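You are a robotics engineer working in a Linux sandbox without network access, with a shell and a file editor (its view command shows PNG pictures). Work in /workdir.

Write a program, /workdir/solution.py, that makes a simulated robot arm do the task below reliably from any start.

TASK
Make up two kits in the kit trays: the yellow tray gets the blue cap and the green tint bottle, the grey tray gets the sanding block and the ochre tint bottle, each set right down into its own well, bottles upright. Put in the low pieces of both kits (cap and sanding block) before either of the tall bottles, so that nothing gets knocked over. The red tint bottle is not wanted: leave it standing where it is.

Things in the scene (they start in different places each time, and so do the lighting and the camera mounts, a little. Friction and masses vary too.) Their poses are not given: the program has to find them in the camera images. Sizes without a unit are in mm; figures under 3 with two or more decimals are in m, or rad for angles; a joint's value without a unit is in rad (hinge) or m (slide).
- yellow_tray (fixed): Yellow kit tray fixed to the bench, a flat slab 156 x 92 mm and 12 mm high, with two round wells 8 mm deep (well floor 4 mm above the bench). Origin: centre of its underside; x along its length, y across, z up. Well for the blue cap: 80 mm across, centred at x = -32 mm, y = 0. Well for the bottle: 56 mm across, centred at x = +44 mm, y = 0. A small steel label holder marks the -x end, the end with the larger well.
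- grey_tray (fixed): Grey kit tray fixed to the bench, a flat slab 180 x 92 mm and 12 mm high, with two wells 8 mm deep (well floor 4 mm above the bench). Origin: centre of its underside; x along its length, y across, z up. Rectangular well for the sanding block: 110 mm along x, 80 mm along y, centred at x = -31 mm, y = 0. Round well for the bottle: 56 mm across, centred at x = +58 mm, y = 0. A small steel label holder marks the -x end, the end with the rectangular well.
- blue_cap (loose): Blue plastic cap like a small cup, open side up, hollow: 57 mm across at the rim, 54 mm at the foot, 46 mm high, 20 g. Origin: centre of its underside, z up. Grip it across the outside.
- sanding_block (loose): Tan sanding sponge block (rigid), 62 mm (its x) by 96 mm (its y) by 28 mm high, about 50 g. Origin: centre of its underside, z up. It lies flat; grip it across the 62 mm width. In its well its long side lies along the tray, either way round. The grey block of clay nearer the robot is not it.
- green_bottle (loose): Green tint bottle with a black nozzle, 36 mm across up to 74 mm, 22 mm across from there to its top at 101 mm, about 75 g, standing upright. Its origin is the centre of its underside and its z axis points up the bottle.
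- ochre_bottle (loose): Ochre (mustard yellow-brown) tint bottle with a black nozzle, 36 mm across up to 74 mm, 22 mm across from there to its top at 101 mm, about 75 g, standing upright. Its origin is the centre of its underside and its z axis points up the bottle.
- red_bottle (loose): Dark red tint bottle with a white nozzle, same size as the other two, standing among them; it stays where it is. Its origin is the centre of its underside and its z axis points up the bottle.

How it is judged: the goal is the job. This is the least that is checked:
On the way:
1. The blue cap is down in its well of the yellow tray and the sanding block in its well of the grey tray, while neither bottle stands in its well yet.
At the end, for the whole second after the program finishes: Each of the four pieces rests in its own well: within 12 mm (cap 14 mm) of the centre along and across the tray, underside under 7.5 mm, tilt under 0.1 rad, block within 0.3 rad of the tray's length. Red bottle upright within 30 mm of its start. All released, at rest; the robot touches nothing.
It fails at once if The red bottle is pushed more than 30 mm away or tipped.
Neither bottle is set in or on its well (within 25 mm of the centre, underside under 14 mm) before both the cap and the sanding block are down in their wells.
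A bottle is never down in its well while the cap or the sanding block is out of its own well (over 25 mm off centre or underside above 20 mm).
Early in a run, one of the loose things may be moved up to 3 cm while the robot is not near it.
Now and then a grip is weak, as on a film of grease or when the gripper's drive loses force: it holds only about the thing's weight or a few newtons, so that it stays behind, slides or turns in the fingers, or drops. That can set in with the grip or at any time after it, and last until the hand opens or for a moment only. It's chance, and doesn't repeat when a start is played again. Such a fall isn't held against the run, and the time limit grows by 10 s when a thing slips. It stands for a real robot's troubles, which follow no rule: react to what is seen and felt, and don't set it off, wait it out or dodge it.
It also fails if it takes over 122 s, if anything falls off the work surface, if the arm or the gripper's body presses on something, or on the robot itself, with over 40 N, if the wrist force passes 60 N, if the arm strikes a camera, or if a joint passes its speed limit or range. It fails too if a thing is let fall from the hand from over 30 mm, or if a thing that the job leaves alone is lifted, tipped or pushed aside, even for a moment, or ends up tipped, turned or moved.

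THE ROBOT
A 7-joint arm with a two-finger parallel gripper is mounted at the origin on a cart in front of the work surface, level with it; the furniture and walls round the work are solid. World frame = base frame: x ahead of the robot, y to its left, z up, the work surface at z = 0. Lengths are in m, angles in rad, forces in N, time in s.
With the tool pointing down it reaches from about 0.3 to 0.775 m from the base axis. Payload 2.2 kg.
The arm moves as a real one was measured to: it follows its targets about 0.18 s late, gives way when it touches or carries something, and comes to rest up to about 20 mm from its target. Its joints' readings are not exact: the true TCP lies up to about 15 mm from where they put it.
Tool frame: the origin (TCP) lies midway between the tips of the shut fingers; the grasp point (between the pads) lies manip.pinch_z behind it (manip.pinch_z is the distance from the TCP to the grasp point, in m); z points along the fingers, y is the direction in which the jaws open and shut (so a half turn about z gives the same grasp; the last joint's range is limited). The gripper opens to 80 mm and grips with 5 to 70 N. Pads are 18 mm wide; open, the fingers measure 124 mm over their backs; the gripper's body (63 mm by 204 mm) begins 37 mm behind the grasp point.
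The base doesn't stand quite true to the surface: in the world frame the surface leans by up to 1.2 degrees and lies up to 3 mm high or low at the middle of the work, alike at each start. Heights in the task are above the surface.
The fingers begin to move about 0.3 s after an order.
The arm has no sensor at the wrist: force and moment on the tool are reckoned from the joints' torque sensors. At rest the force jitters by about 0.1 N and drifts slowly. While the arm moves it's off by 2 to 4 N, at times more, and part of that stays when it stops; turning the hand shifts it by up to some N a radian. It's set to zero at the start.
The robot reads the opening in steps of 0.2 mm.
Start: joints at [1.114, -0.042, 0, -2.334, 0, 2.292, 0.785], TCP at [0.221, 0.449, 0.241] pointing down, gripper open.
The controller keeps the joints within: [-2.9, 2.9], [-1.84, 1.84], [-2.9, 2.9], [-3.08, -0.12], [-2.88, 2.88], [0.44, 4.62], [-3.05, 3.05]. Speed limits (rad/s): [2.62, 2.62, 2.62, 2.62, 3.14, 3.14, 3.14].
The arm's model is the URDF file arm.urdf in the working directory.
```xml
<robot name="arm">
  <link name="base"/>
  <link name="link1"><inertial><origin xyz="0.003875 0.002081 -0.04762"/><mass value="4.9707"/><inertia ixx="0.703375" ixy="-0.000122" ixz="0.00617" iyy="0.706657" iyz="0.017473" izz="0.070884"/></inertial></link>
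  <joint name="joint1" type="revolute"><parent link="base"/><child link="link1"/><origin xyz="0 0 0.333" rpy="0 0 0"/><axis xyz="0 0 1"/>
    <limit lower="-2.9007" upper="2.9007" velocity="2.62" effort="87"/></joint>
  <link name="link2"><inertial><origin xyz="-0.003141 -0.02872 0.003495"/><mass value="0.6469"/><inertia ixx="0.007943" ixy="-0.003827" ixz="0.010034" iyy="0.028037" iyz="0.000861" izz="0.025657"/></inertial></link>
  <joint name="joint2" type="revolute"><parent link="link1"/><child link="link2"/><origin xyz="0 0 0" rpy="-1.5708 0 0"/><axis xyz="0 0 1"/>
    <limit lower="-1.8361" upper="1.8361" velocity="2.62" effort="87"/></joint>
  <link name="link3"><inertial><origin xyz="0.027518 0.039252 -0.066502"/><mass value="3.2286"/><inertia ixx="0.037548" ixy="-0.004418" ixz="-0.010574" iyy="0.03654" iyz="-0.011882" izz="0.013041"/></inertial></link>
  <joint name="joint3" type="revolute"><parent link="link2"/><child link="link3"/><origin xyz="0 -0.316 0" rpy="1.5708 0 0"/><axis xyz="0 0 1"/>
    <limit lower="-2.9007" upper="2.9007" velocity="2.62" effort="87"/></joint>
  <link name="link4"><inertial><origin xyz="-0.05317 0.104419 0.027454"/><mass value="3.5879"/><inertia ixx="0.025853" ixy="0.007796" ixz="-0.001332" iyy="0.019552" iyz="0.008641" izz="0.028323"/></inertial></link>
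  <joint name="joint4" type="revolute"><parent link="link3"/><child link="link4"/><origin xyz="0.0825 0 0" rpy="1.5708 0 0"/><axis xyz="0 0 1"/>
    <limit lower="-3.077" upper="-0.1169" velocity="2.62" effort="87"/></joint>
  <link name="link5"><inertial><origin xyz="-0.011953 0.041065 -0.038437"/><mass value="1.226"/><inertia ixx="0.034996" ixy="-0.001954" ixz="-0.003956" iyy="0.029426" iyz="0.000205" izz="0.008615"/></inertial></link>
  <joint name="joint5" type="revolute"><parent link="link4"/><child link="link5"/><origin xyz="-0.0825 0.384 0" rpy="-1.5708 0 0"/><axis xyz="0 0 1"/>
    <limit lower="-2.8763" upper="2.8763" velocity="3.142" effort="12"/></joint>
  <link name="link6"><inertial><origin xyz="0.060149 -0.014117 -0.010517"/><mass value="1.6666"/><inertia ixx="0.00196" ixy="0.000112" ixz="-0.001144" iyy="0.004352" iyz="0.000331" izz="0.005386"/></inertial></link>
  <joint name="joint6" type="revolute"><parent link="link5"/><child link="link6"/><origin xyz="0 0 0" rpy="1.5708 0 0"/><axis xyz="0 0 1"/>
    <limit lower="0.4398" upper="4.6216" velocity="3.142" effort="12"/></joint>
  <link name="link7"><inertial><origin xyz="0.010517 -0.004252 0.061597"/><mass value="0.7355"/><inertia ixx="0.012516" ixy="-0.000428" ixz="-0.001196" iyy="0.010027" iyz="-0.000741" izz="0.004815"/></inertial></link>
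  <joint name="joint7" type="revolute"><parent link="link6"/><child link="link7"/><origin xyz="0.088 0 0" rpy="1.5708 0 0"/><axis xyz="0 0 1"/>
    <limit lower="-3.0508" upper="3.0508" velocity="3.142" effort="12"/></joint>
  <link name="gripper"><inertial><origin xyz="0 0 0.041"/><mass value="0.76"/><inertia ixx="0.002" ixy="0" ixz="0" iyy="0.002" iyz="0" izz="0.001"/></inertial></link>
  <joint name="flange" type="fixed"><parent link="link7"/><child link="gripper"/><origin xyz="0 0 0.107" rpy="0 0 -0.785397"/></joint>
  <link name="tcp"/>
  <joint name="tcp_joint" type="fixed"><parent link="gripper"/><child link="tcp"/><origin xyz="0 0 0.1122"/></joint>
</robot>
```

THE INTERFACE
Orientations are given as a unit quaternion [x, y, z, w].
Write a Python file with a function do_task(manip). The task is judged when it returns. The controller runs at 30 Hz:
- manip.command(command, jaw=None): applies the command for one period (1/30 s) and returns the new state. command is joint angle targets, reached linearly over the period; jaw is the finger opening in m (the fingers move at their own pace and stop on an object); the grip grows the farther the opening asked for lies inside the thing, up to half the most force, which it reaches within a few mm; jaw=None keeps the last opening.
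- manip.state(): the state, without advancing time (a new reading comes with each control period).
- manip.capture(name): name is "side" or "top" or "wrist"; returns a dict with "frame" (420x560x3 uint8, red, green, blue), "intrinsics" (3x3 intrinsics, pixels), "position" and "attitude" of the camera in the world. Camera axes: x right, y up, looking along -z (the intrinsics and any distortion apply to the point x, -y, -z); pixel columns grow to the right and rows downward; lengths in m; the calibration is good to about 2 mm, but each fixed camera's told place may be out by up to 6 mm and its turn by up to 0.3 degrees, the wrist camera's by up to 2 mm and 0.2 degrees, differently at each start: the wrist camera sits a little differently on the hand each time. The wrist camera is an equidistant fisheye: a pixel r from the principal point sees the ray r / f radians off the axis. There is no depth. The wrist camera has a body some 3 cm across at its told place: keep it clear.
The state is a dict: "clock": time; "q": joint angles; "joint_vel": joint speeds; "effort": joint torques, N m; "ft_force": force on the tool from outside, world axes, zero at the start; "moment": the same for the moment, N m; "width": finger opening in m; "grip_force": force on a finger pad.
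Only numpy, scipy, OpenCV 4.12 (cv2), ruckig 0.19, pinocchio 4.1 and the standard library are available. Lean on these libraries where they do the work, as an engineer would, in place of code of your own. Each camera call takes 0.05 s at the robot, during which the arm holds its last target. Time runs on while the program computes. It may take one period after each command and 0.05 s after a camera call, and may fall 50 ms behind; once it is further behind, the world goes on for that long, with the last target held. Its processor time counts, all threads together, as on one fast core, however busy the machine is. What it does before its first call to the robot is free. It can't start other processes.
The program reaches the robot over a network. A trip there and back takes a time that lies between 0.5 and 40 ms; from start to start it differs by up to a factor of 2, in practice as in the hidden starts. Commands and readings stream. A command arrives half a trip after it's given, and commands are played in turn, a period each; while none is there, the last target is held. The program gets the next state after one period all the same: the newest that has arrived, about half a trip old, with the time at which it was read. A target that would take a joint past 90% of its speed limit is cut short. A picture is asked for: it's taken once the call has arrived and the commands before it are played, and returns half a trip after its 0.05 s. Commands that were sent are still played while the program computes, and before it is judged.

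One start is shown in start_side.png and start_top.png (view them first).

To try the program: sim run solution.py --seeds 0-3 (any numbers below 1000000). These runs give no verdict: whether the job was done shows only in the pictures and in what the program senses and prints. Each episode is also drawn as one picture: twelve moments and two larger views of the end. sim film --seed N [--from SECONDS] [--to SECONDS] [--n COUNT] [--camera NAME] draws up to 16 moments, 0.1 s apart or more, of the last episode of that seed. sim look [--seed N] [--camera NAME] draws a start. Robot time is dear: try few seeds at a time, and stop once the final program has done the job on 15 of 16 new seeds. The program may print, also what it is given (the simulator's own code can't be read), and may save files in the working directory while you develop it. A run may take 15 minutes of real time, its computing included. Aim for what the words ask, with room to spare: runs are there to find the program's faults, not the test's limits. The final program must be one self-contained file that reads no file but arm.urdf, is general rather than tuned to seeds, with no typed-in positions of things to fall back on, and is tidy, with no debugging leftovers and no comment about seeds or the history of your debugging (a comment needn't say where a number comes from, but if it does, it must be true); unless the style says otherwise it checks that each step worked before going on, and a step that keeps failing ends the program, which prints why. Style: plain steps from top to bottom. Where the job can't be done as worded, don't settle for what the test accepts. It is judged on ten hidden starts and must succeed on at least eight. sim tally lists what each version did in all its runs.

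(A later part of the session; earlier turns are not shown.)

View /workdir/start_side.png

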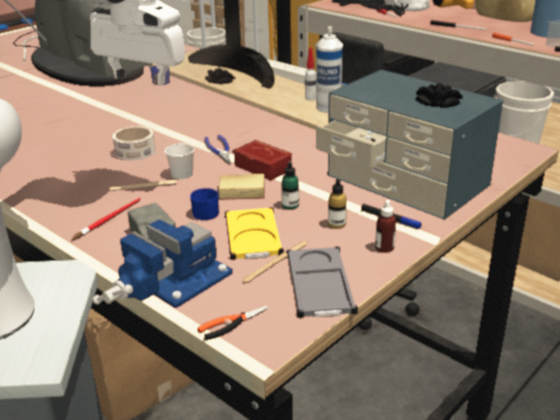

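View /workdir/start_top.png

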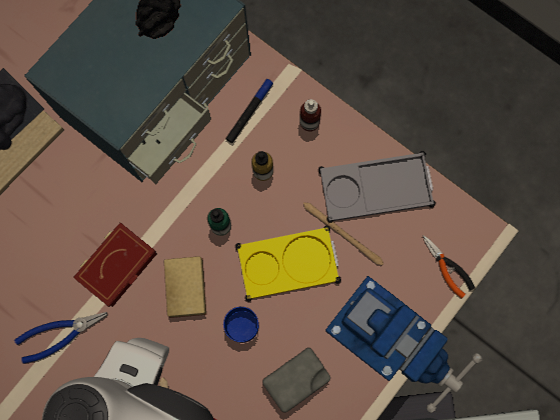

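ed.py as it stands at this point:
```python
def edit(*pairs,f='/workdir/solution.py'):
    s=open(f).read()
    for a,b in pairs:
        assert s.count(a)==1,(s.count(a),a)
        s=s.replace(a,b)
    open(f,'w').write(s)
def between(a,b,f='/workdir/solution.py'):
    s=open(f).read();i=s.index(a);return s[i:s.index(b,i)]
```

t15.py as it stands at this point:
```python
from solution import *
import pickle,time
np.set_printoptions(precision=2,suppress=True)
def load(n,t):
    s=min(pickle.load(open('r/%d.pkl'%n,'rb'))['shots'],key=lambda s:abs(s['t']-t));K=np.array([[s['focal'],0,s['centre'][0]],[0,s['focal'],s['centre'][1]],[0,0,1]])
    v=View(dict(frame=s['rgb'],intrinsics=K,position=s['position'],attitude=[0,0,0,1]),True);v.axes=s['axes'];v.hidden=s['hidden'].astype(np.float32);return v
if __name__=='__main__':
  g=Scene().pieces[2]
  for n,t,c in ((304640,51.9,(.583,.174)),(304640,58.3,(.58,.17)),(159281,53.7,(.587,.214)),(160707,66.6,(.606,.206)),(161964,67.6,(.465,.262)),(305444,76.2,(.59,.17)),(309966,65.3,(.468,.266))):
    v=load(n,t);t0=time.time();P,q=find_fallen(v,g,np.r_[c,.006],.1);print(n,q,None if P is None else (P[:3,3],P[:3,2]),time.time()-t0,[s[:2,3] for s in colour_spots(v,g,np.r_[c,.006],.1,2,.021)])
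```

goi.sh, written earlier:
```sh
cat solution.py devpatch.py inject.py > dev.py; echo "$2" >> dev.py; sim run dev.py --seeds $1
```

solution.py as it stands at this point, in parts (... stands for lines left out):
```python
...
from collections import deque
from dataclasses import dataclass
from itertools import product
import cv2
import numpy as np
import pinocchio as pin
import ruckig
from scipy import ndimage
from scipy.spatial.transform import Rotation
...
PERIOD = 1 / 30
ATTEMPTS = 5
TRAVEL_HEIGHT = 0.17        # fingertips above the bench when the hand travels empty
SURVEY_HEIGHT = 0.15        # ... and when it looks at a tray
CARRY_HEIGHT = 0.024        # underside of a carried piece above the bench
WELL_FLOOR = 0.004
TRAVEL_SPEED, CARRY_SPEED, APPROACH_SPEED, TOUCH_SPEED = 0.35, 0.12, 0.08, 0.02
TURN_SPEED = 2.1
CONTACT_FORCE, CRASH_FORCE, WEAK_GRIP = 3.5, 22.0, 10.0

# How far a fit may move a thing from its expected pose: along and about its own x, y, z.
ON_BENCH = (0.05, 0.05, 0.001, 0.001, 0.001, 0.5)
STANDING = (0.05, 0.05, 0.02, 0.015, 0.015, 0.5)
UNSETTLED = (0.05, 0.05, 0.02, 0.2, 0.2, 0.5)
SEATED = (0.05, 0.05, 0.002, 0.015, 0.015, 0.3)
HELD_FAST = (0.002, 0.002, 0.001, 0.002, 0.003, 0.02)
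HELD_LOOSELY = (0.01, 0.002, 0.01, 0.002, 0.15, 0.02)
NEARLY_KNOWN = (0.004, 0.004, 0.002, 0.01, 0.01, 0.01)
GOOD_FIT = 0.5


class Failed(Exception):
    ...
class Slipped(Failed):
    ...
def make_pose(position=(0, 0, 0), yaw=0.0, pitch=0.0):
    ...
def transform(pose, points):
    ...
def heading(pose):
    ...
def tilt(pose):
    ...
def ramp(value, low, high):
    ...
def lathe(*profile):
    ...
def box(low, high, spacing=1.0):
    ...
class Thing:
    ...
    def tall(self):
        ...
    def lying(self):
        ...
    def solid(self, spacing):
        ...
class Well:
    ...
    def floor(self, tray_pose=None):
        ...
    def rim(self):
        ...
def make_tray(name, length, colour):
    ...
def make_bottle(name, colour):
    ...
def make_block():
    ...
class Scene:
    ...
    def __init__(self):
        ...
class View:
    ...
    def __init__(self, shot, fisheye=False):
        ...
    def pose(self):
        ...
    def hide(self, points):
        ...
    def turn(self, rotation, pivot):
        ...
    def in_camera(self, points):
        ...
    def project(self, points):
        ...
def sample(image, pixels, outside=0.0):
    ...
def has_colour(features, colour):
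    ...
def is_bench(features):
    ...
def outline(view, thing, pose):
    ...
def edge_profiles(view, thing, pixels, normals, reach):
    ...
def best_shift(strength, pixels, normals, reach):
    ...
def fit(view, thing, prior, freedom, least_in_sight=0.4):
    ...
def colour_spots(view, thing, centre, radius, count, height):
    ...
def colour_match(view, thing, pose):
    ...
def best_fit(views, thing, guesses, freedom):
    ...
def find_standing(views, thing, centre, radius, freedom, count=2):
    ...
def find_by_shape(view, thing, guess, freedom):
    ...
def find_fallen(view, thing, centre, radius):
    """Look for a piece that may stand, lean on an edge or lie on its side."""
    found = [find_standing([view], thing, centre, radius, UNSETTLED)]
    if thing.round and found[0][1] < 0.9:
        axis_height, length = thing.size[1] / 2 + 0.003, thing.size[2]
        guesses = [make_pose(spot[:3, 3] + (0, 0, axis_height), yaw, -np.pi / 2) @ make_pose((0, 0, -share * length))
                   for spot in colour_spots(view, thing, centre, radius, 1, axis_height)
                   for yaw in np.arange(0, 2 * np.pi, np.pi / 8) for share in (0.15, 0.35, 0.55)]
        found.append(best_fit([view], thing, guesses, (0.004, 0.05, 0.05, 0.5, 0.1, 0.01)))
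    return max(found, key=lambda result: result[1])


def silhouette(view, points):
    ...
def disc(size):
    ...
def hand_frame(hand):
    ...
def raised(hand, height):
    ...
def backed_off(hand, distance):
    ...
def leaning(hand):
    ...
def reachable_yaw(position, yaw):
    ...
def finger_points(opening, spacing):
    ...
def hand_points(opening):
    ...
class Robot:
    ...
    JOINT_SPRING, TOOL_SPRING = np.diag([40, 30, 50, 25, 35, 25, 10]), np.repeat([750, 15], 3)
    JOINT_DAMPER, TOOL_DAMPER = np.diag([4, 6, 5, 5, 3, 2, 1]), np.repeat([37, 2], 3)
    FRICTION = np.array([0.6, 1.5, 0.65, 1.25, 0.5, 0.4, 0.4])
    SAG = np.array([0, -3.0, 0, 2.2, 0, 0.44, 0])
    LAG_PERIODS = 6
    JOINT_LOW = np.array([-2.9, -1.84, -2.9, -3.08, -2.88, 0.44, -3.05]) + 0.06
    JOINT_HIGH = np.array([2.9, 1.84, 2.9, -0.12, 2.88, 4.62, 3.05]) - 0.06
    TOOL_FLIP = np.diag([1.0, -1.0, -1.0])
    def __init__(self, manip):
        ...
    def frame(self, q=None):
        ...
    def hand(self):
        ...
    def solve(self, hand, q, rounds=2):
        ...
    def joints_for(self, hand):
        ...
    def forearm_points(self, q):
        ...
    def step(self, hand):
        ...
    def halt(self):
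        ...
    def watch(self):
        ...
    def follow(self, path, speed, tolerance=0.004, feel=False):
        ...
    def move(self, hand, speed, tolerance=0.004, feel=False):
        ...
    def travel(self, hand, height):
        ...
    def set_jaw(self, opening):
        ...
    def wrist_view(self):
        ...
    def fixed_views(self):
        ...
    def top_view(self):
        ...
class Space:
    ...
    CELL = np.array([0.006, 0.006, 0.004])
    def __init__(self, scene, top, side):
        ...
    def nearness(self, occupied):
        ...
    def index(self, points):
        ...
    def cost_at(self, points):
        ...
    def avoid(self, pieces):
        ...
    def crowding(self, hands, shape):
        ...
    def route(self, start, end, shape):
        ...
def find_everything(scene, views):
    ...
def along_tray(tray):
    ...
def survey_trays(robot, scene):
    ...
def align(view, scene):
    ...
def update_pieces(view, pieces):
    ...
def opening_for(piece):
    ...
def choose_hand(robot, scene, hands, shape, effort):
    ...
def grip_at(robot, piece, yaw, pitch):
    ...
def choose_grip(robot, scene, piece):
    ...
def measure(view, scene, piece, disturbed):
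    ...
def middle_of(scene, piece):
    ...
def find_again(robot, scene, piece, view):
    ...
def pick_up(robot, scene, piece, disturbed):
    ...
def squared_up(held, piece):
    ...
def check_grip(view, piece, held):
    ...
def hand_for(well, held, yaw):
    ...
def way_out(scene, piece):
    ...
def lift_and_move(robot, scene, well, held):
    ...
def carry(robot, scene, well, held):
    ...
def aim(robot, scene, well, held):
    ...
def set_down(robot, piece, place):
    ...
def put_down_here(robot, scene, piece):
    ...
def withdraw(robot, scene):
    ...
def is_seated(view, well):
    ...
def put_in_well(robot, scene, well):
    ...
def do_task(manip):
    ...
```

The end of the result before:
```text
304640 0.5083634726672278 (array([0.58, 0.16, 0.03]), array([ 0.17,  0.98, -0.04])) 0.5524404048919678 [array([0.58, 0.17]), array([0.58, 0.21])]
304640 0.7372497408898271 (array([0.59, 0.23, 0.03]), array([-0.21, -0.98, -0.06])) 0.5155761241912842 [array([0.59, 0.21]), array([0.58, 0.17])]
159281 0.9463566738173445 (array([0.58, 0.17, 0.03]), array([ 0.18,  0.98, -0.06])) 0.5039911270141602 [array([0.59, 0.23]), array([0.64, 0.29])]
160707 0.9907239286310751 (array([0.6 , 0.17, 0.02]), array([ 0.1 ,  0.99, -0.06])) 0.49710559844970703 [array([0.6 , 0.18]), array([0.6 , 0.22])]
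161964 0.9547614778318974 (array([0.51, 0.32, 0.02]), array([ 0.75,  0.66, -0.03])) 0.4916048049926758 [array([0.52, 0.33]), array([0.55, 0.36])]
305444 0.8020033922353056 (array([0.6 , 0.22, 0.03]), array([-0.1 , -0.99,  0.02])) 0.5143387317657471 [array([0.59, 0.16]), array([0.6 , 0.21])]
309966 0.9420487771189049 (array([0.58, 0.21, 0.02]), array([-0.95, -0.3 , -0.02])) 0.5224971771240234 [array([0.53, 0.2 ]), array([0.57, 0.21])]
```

```bash
cd /workdir; python3 - <<'E'
from ed import *
edit(("        found.append(best_fit([view], thing, guesses, (0.004, 0.05, 0.05, 0.5, 0.1, 0.01)))","        rough = sorted((fit(view, thing, guess, ON_ITS_SIDE) for guess in guesses), key=lambda result: -result[1])\n        found.append(best_fit([view], thing, [pose for pose, _ in rough[:8]], ON_ITS_SIDE))"),
("SEATED = (","ON_ITS_SIDE = (0.004, 0.05, 0.05, 0.5, 0.1, 0.01)\nSEATED = ("),
("for share in (0.15, 0.35, 0.55)]","for share in (0.15, 0.33, 0.5, 0.65)]"))
E
python3 t15.py; python3 - <<'E'
from t15 import *
g=Scene().pieces[2];out=[]
for n,t,c in ((304640,51.9,(.583,.174)),(304640,58.3,(.58,.17)),(305444,76.2,(.59,.17))):
    v=load(n,t);P,q=find_fallen(v,g,np.r_[c,.006],.1);px=outline(v,g,P)[1];o=(px.mean(0)-90).astype(int)
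    f=cv2.resize(v.rgb[o[1]:o[1]+180,o[0]:o[0]+180,::-1].astype(np.uint8),None,fx=4,fy=4,interpolation=cv2.INTER_CUBIC)
    for u in (px-o+.5)*4: cv2.circle(f,(int(u[0]),int(u[1])),1,(0,255,0),-1)
    out.append(f)
cv2.imwrite('m.png',np.hstack(out))
E
```

View /workdir/m.png

```text
304640 0.924764638369597 (array([0.59, 0.22, 0.02]), array([-0.2 , -0.98, -0.01])) 0.6845529079437256 [array([0.58, 0.17]), array([0.58, 0.21])]
304640 0.9740466337406194 (array([0.59, 0.23, 0.02]), array([-0.2 , -0.98, -0.05])) 0.6636223793029785 [array([0.59, 0.21]), array([0.58, 0.17])]
159281 0.956792236221552 (array([0.58, 0.17, 0.03]), array([ 0.18,  0.98, -0.06])) 0.6852021217346191 [array([0.59, 0.23]), array([0.64, 0.29])]
160707 0.9908047981578059 (array([0.6 , 0.17, 0.03]), array([ 0.1 ,  0.99, -0.07])) 0.6937525272369385 [array([0.6 , 0.18]), array([0.6 , 0.22])]
161964 0.9665862355197814 (array([0.51, 0.32, 0.02]), array([ 0.75,  0.66, -0.02])) 0.6996200084686279 [array([0.52, 0.33]), array([0.55, 0.36])]
305444 0.8204876257472193 (array([0.6 , 0.22, 0.03]), array([-0.1 , -0.99,  0.02])) 0.6919918060302734 [array([0.59, 0.16]), array([0.6 , 0.21])]
309966 0.9495345043075839 (array([0.58, 0.21, 0.02]), array([-0.95, -0.3 , -0.04])) 0.729111909866333 [array([0.53, 0.2 ]), array([0.57, 0.21])]
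```

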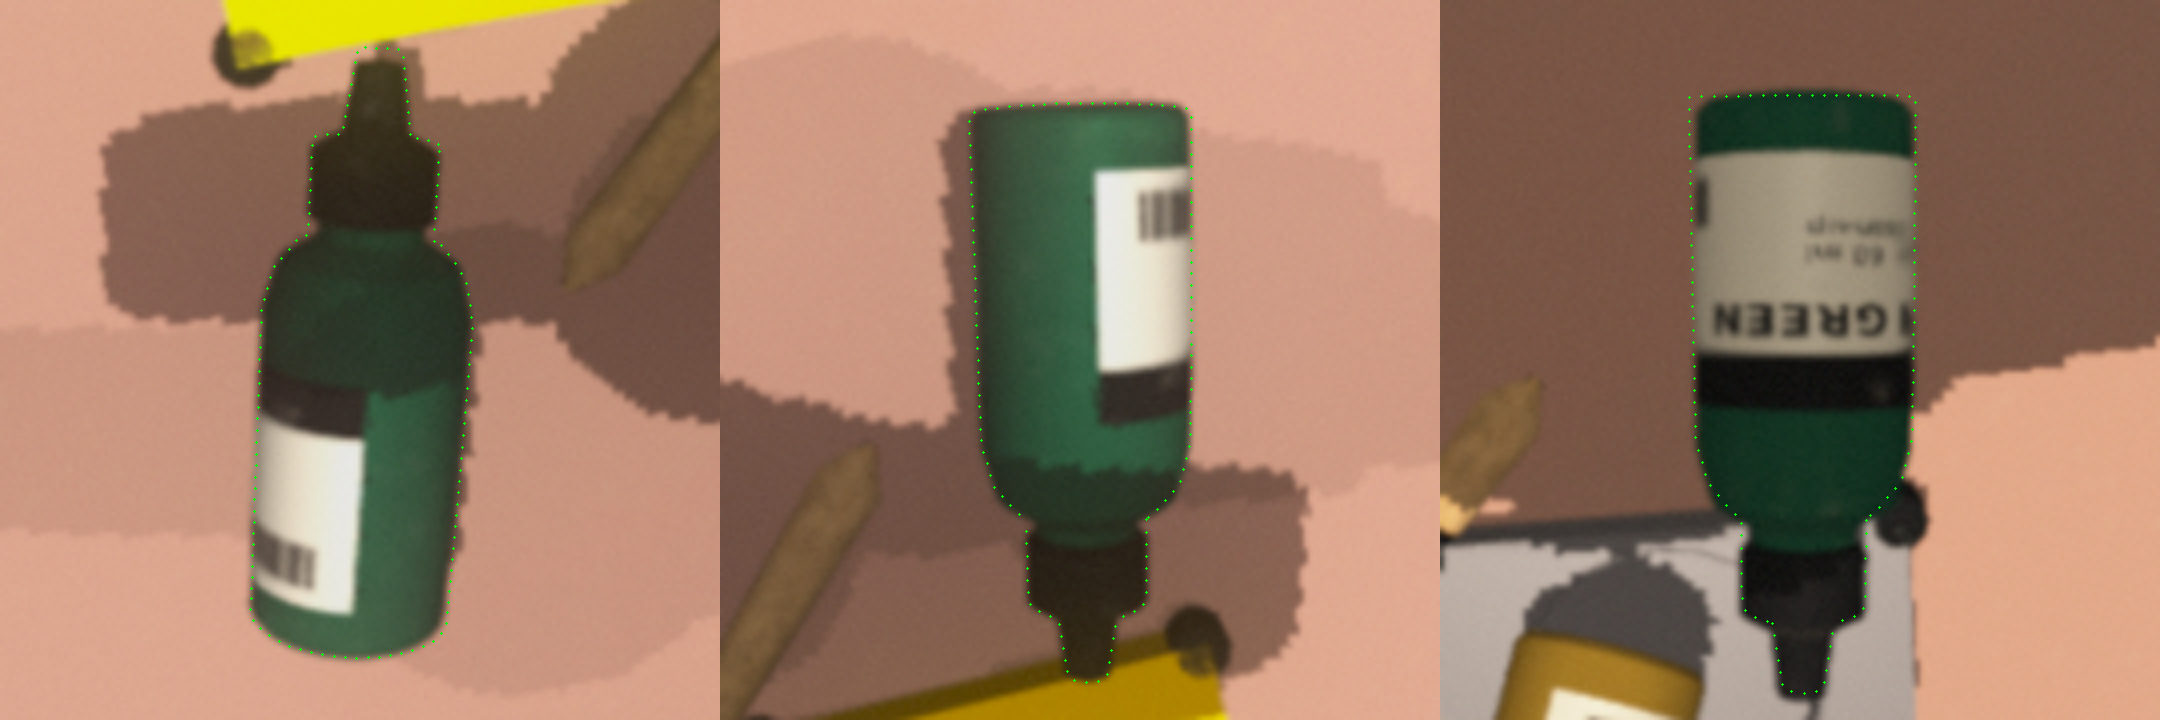

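```bash
cd /workdir; echo 0 > verbose; sh goi.sh 12-14 "WANT=lambda p:True;ACT=drop"
```

```text
seed 12: ran (49.55 s, 5.32 s of it while the program computed)
  peaks (forces smoothed over 0.04 s; joint_speed as a share of its limit): {'wrist_N': 10.92, 'joint_speed': 0.36}
  printed:
    blue cap, attempt 1: it has shifted in the fingers
      at 14.4 [ 390.6  232.2   44.7 1044.4    5.1] w 55.7
       18.3 is_seated False [176.1 177.2  -3.3] q 0.39 tray 0.81 tilt 0.0
    blue cap, attempt 2: the fingers closed to 63 mm
      at 22.2 [ 378.3  233.7   25.2 1047.2    0.8] w 63.4
       24.8 is_seated False [175.3 186.2  -3.3] q 0.00 tray 0.83 tilt 0.0
    blue cap, attempt 3: the fingers closed to 65 mm
      at 29.7 [ 380.2  232.5   25.7 1047.5    1.2] w 64.8
       32.4 is_seated False [174.4 184.2  -3.4] q 0.00 tray 0.84 tilt 0.0
    blue cap, attempt 4: the fingers closed to 65 mm
      at 37.2 [ 380.5  232.7   26.3 1048.7    0.8] w 65.0
       39.9 is_seated False [174.5 183.8  -3.4] q 0.00 tray 0.84 tilt 0.0
    blue cap, attempt 5: the fingers closed to 65 mm
      at 44.8 [ 380.7  233.1   26.7 1049.3    0.5] w 65.0
       47.6 is_seated False [174.7 184.   -3.5] q 0.00 tray 0.84 tilt 0.0
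    Stopped: the blue cap is not in its well after 5 attempts.
    log 467126 t 47.6
seed 13: ran (99.28 s, 2.67 s of it while the program computed)
  peaks (forces smoothed over 0.04 s; joint_speed as a share of its limit): {'wrist_N': 8.6, 'joint_speed': 0.6}
  printed:
    blue cap, attempt 1: the grip went weak
      at 11.6 [ 338.3  311.6   17.6 1571.2    0.2] w 55.9
       14.3 is_seated False [254.5 256.4  -4.6] q 0.00 tray 0.00 tilt 0.0
    blue cap, attempt 2: it has shifted in the fingers
      at 20.4 [ 370.5  283.5   45.2 1574.4    3.1] w 55.7
       23.5 is_seated False [231.7 225.   -4.6] q 0.00 tray 0.00 tilt 0.0
    blue cap, attempt 3: the fingers closed to 62 mm
      at 27.6 [ 365.   288.1   23.6 1396.5    1. ] w 62.2
       30.5 is_seated False [235.3 227.1  -4.6] q 0.00 tray 0.00 tilt 0.0
       43.4 is_seated True [-1.8 -1.5 -1.4] q 1.00 tray 0.98 tilt 0.9
    blue cap: seated in the yellow tray
    sanding block, attempt 1: the grip went weak
      at 52.2 [ 382.4  365.2   39.4 2872.7   -1.8] w 0.5
       54.9 is_seated False [170.4  58.9  -3.1] q 0.58 tray 0.91 tilt 0.0
       66.6 is_seated True [-0.6 -0.3 -0.5] q 0.99 tray 0.87 tilt 0.1
    sanding block: seated in the grey tray
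    green bottle: the grip went weak, but it is still held
    green bottle: the grip went weak, but it is still held
       82.2 is_seated True [-1.9  0.2 -0.1] q 1.00 tray 0.95 tilt 1.3
    green bottle: seated in the yellow tray
    ochre bottle: the grip went weak, but it is still held
       97.8 is_seated True [-0.7 -0.1 -0.2] q 0.97 tray 0.75 tilt 1.2
    ochre bottle: seated in the grey tray
    Both kits are made up.
    log 468114 t 97.8
seed 14: ran (107.44 s, 3.14 s of it while the program computed)
  peaks (forces smoothed over 0.04 s; joint_speed as a share of its limit): {'wrist_N': 11.26, 'joint_speed': 0.54}
  printed:
    blue cap, attempt 1: it has shifted in the fingers
      at 13.8 [ 381.8  265.    43.6 1570.4    1.8] w 55.7
       16.6 is_seated False [258.1 172.1  -4.9] q 0.00 tray 0.00 tilt 0.0
    blue cap, attempt 2: it has shifted in the fingers
      at 21.7 [ 372.7  271.    42.1 1396.5   -3.2] w 61.4
       25.1 is_seated False [260.9 176.4  -4.9] q 0.00 tray 0.00 tilt 0.0
       37.5 is_seated True [-2.1 -1.6 -1. ] q 1.00 tray 0.98 tilt 0.3
    blue cap: seated in the yellow tray
    sanding block, attempt 1: the grip went weak
      at 46.8 [ 363.4  349.5   38.6 2770.9    0.2] w 0.5
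       49.5 is_seated False [170.9  65.3  -2.2] q 0.00 tray 0.87 tilt 0.0
    sanding block, attempt 2: it has shifted in the fingers
      at 54.4 [ 369.9  353.5   36.  2576.4    1. ] w 62.9
       57.6 is_seated False [173.7  57.8  -2.4] q 0.00 tray 0.84 tilt 0.0
    sanding block, attempt 3: it came down on the rim of the well
      at 66.1 [ 443.3  179.3   25.7 1650.3   12.4] w 63.1
       69.0 is_seated True [-1.6  3.5 -0.6] q 0.98 tray 0.88 tilt 0.1
    sanding block: seated in the grey tray
    green bottle: the grip went weak, but it is still held
    green bottle, attempt 1: the grip went weak
      at 77.4 [ 649.2  140.    88.2 1747.2   -1.1] w 21.4
       80.5 is_seated False [ 41.9 -92.6  -5.6] q 0.32 tray 0.94 tilt 0.0
       90.8 is_seated True [-2.3 -0.5 -0.4] q 1.00 tray 0.88 tilt 0.5
    green bottle: seated in the yellow tray
    ochre bottle: the grip went weak, but it is still held
      106.0 is_seated True [-2.2  0.  -0. ] q 0.93 tray 0.85 tilt 0.5
    ochre bottle: seated in the grey tray
    Both kits are made up.
    log 471674 t 106.0
seed 12 drawn, picture: /workdir/pics/film_26_12.png
seed 13 drawn, picture: /workdir/pics/film_26_13.png
seed 14 drawn, picture: /workdir/pics/film_26_14.png
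3 run
```

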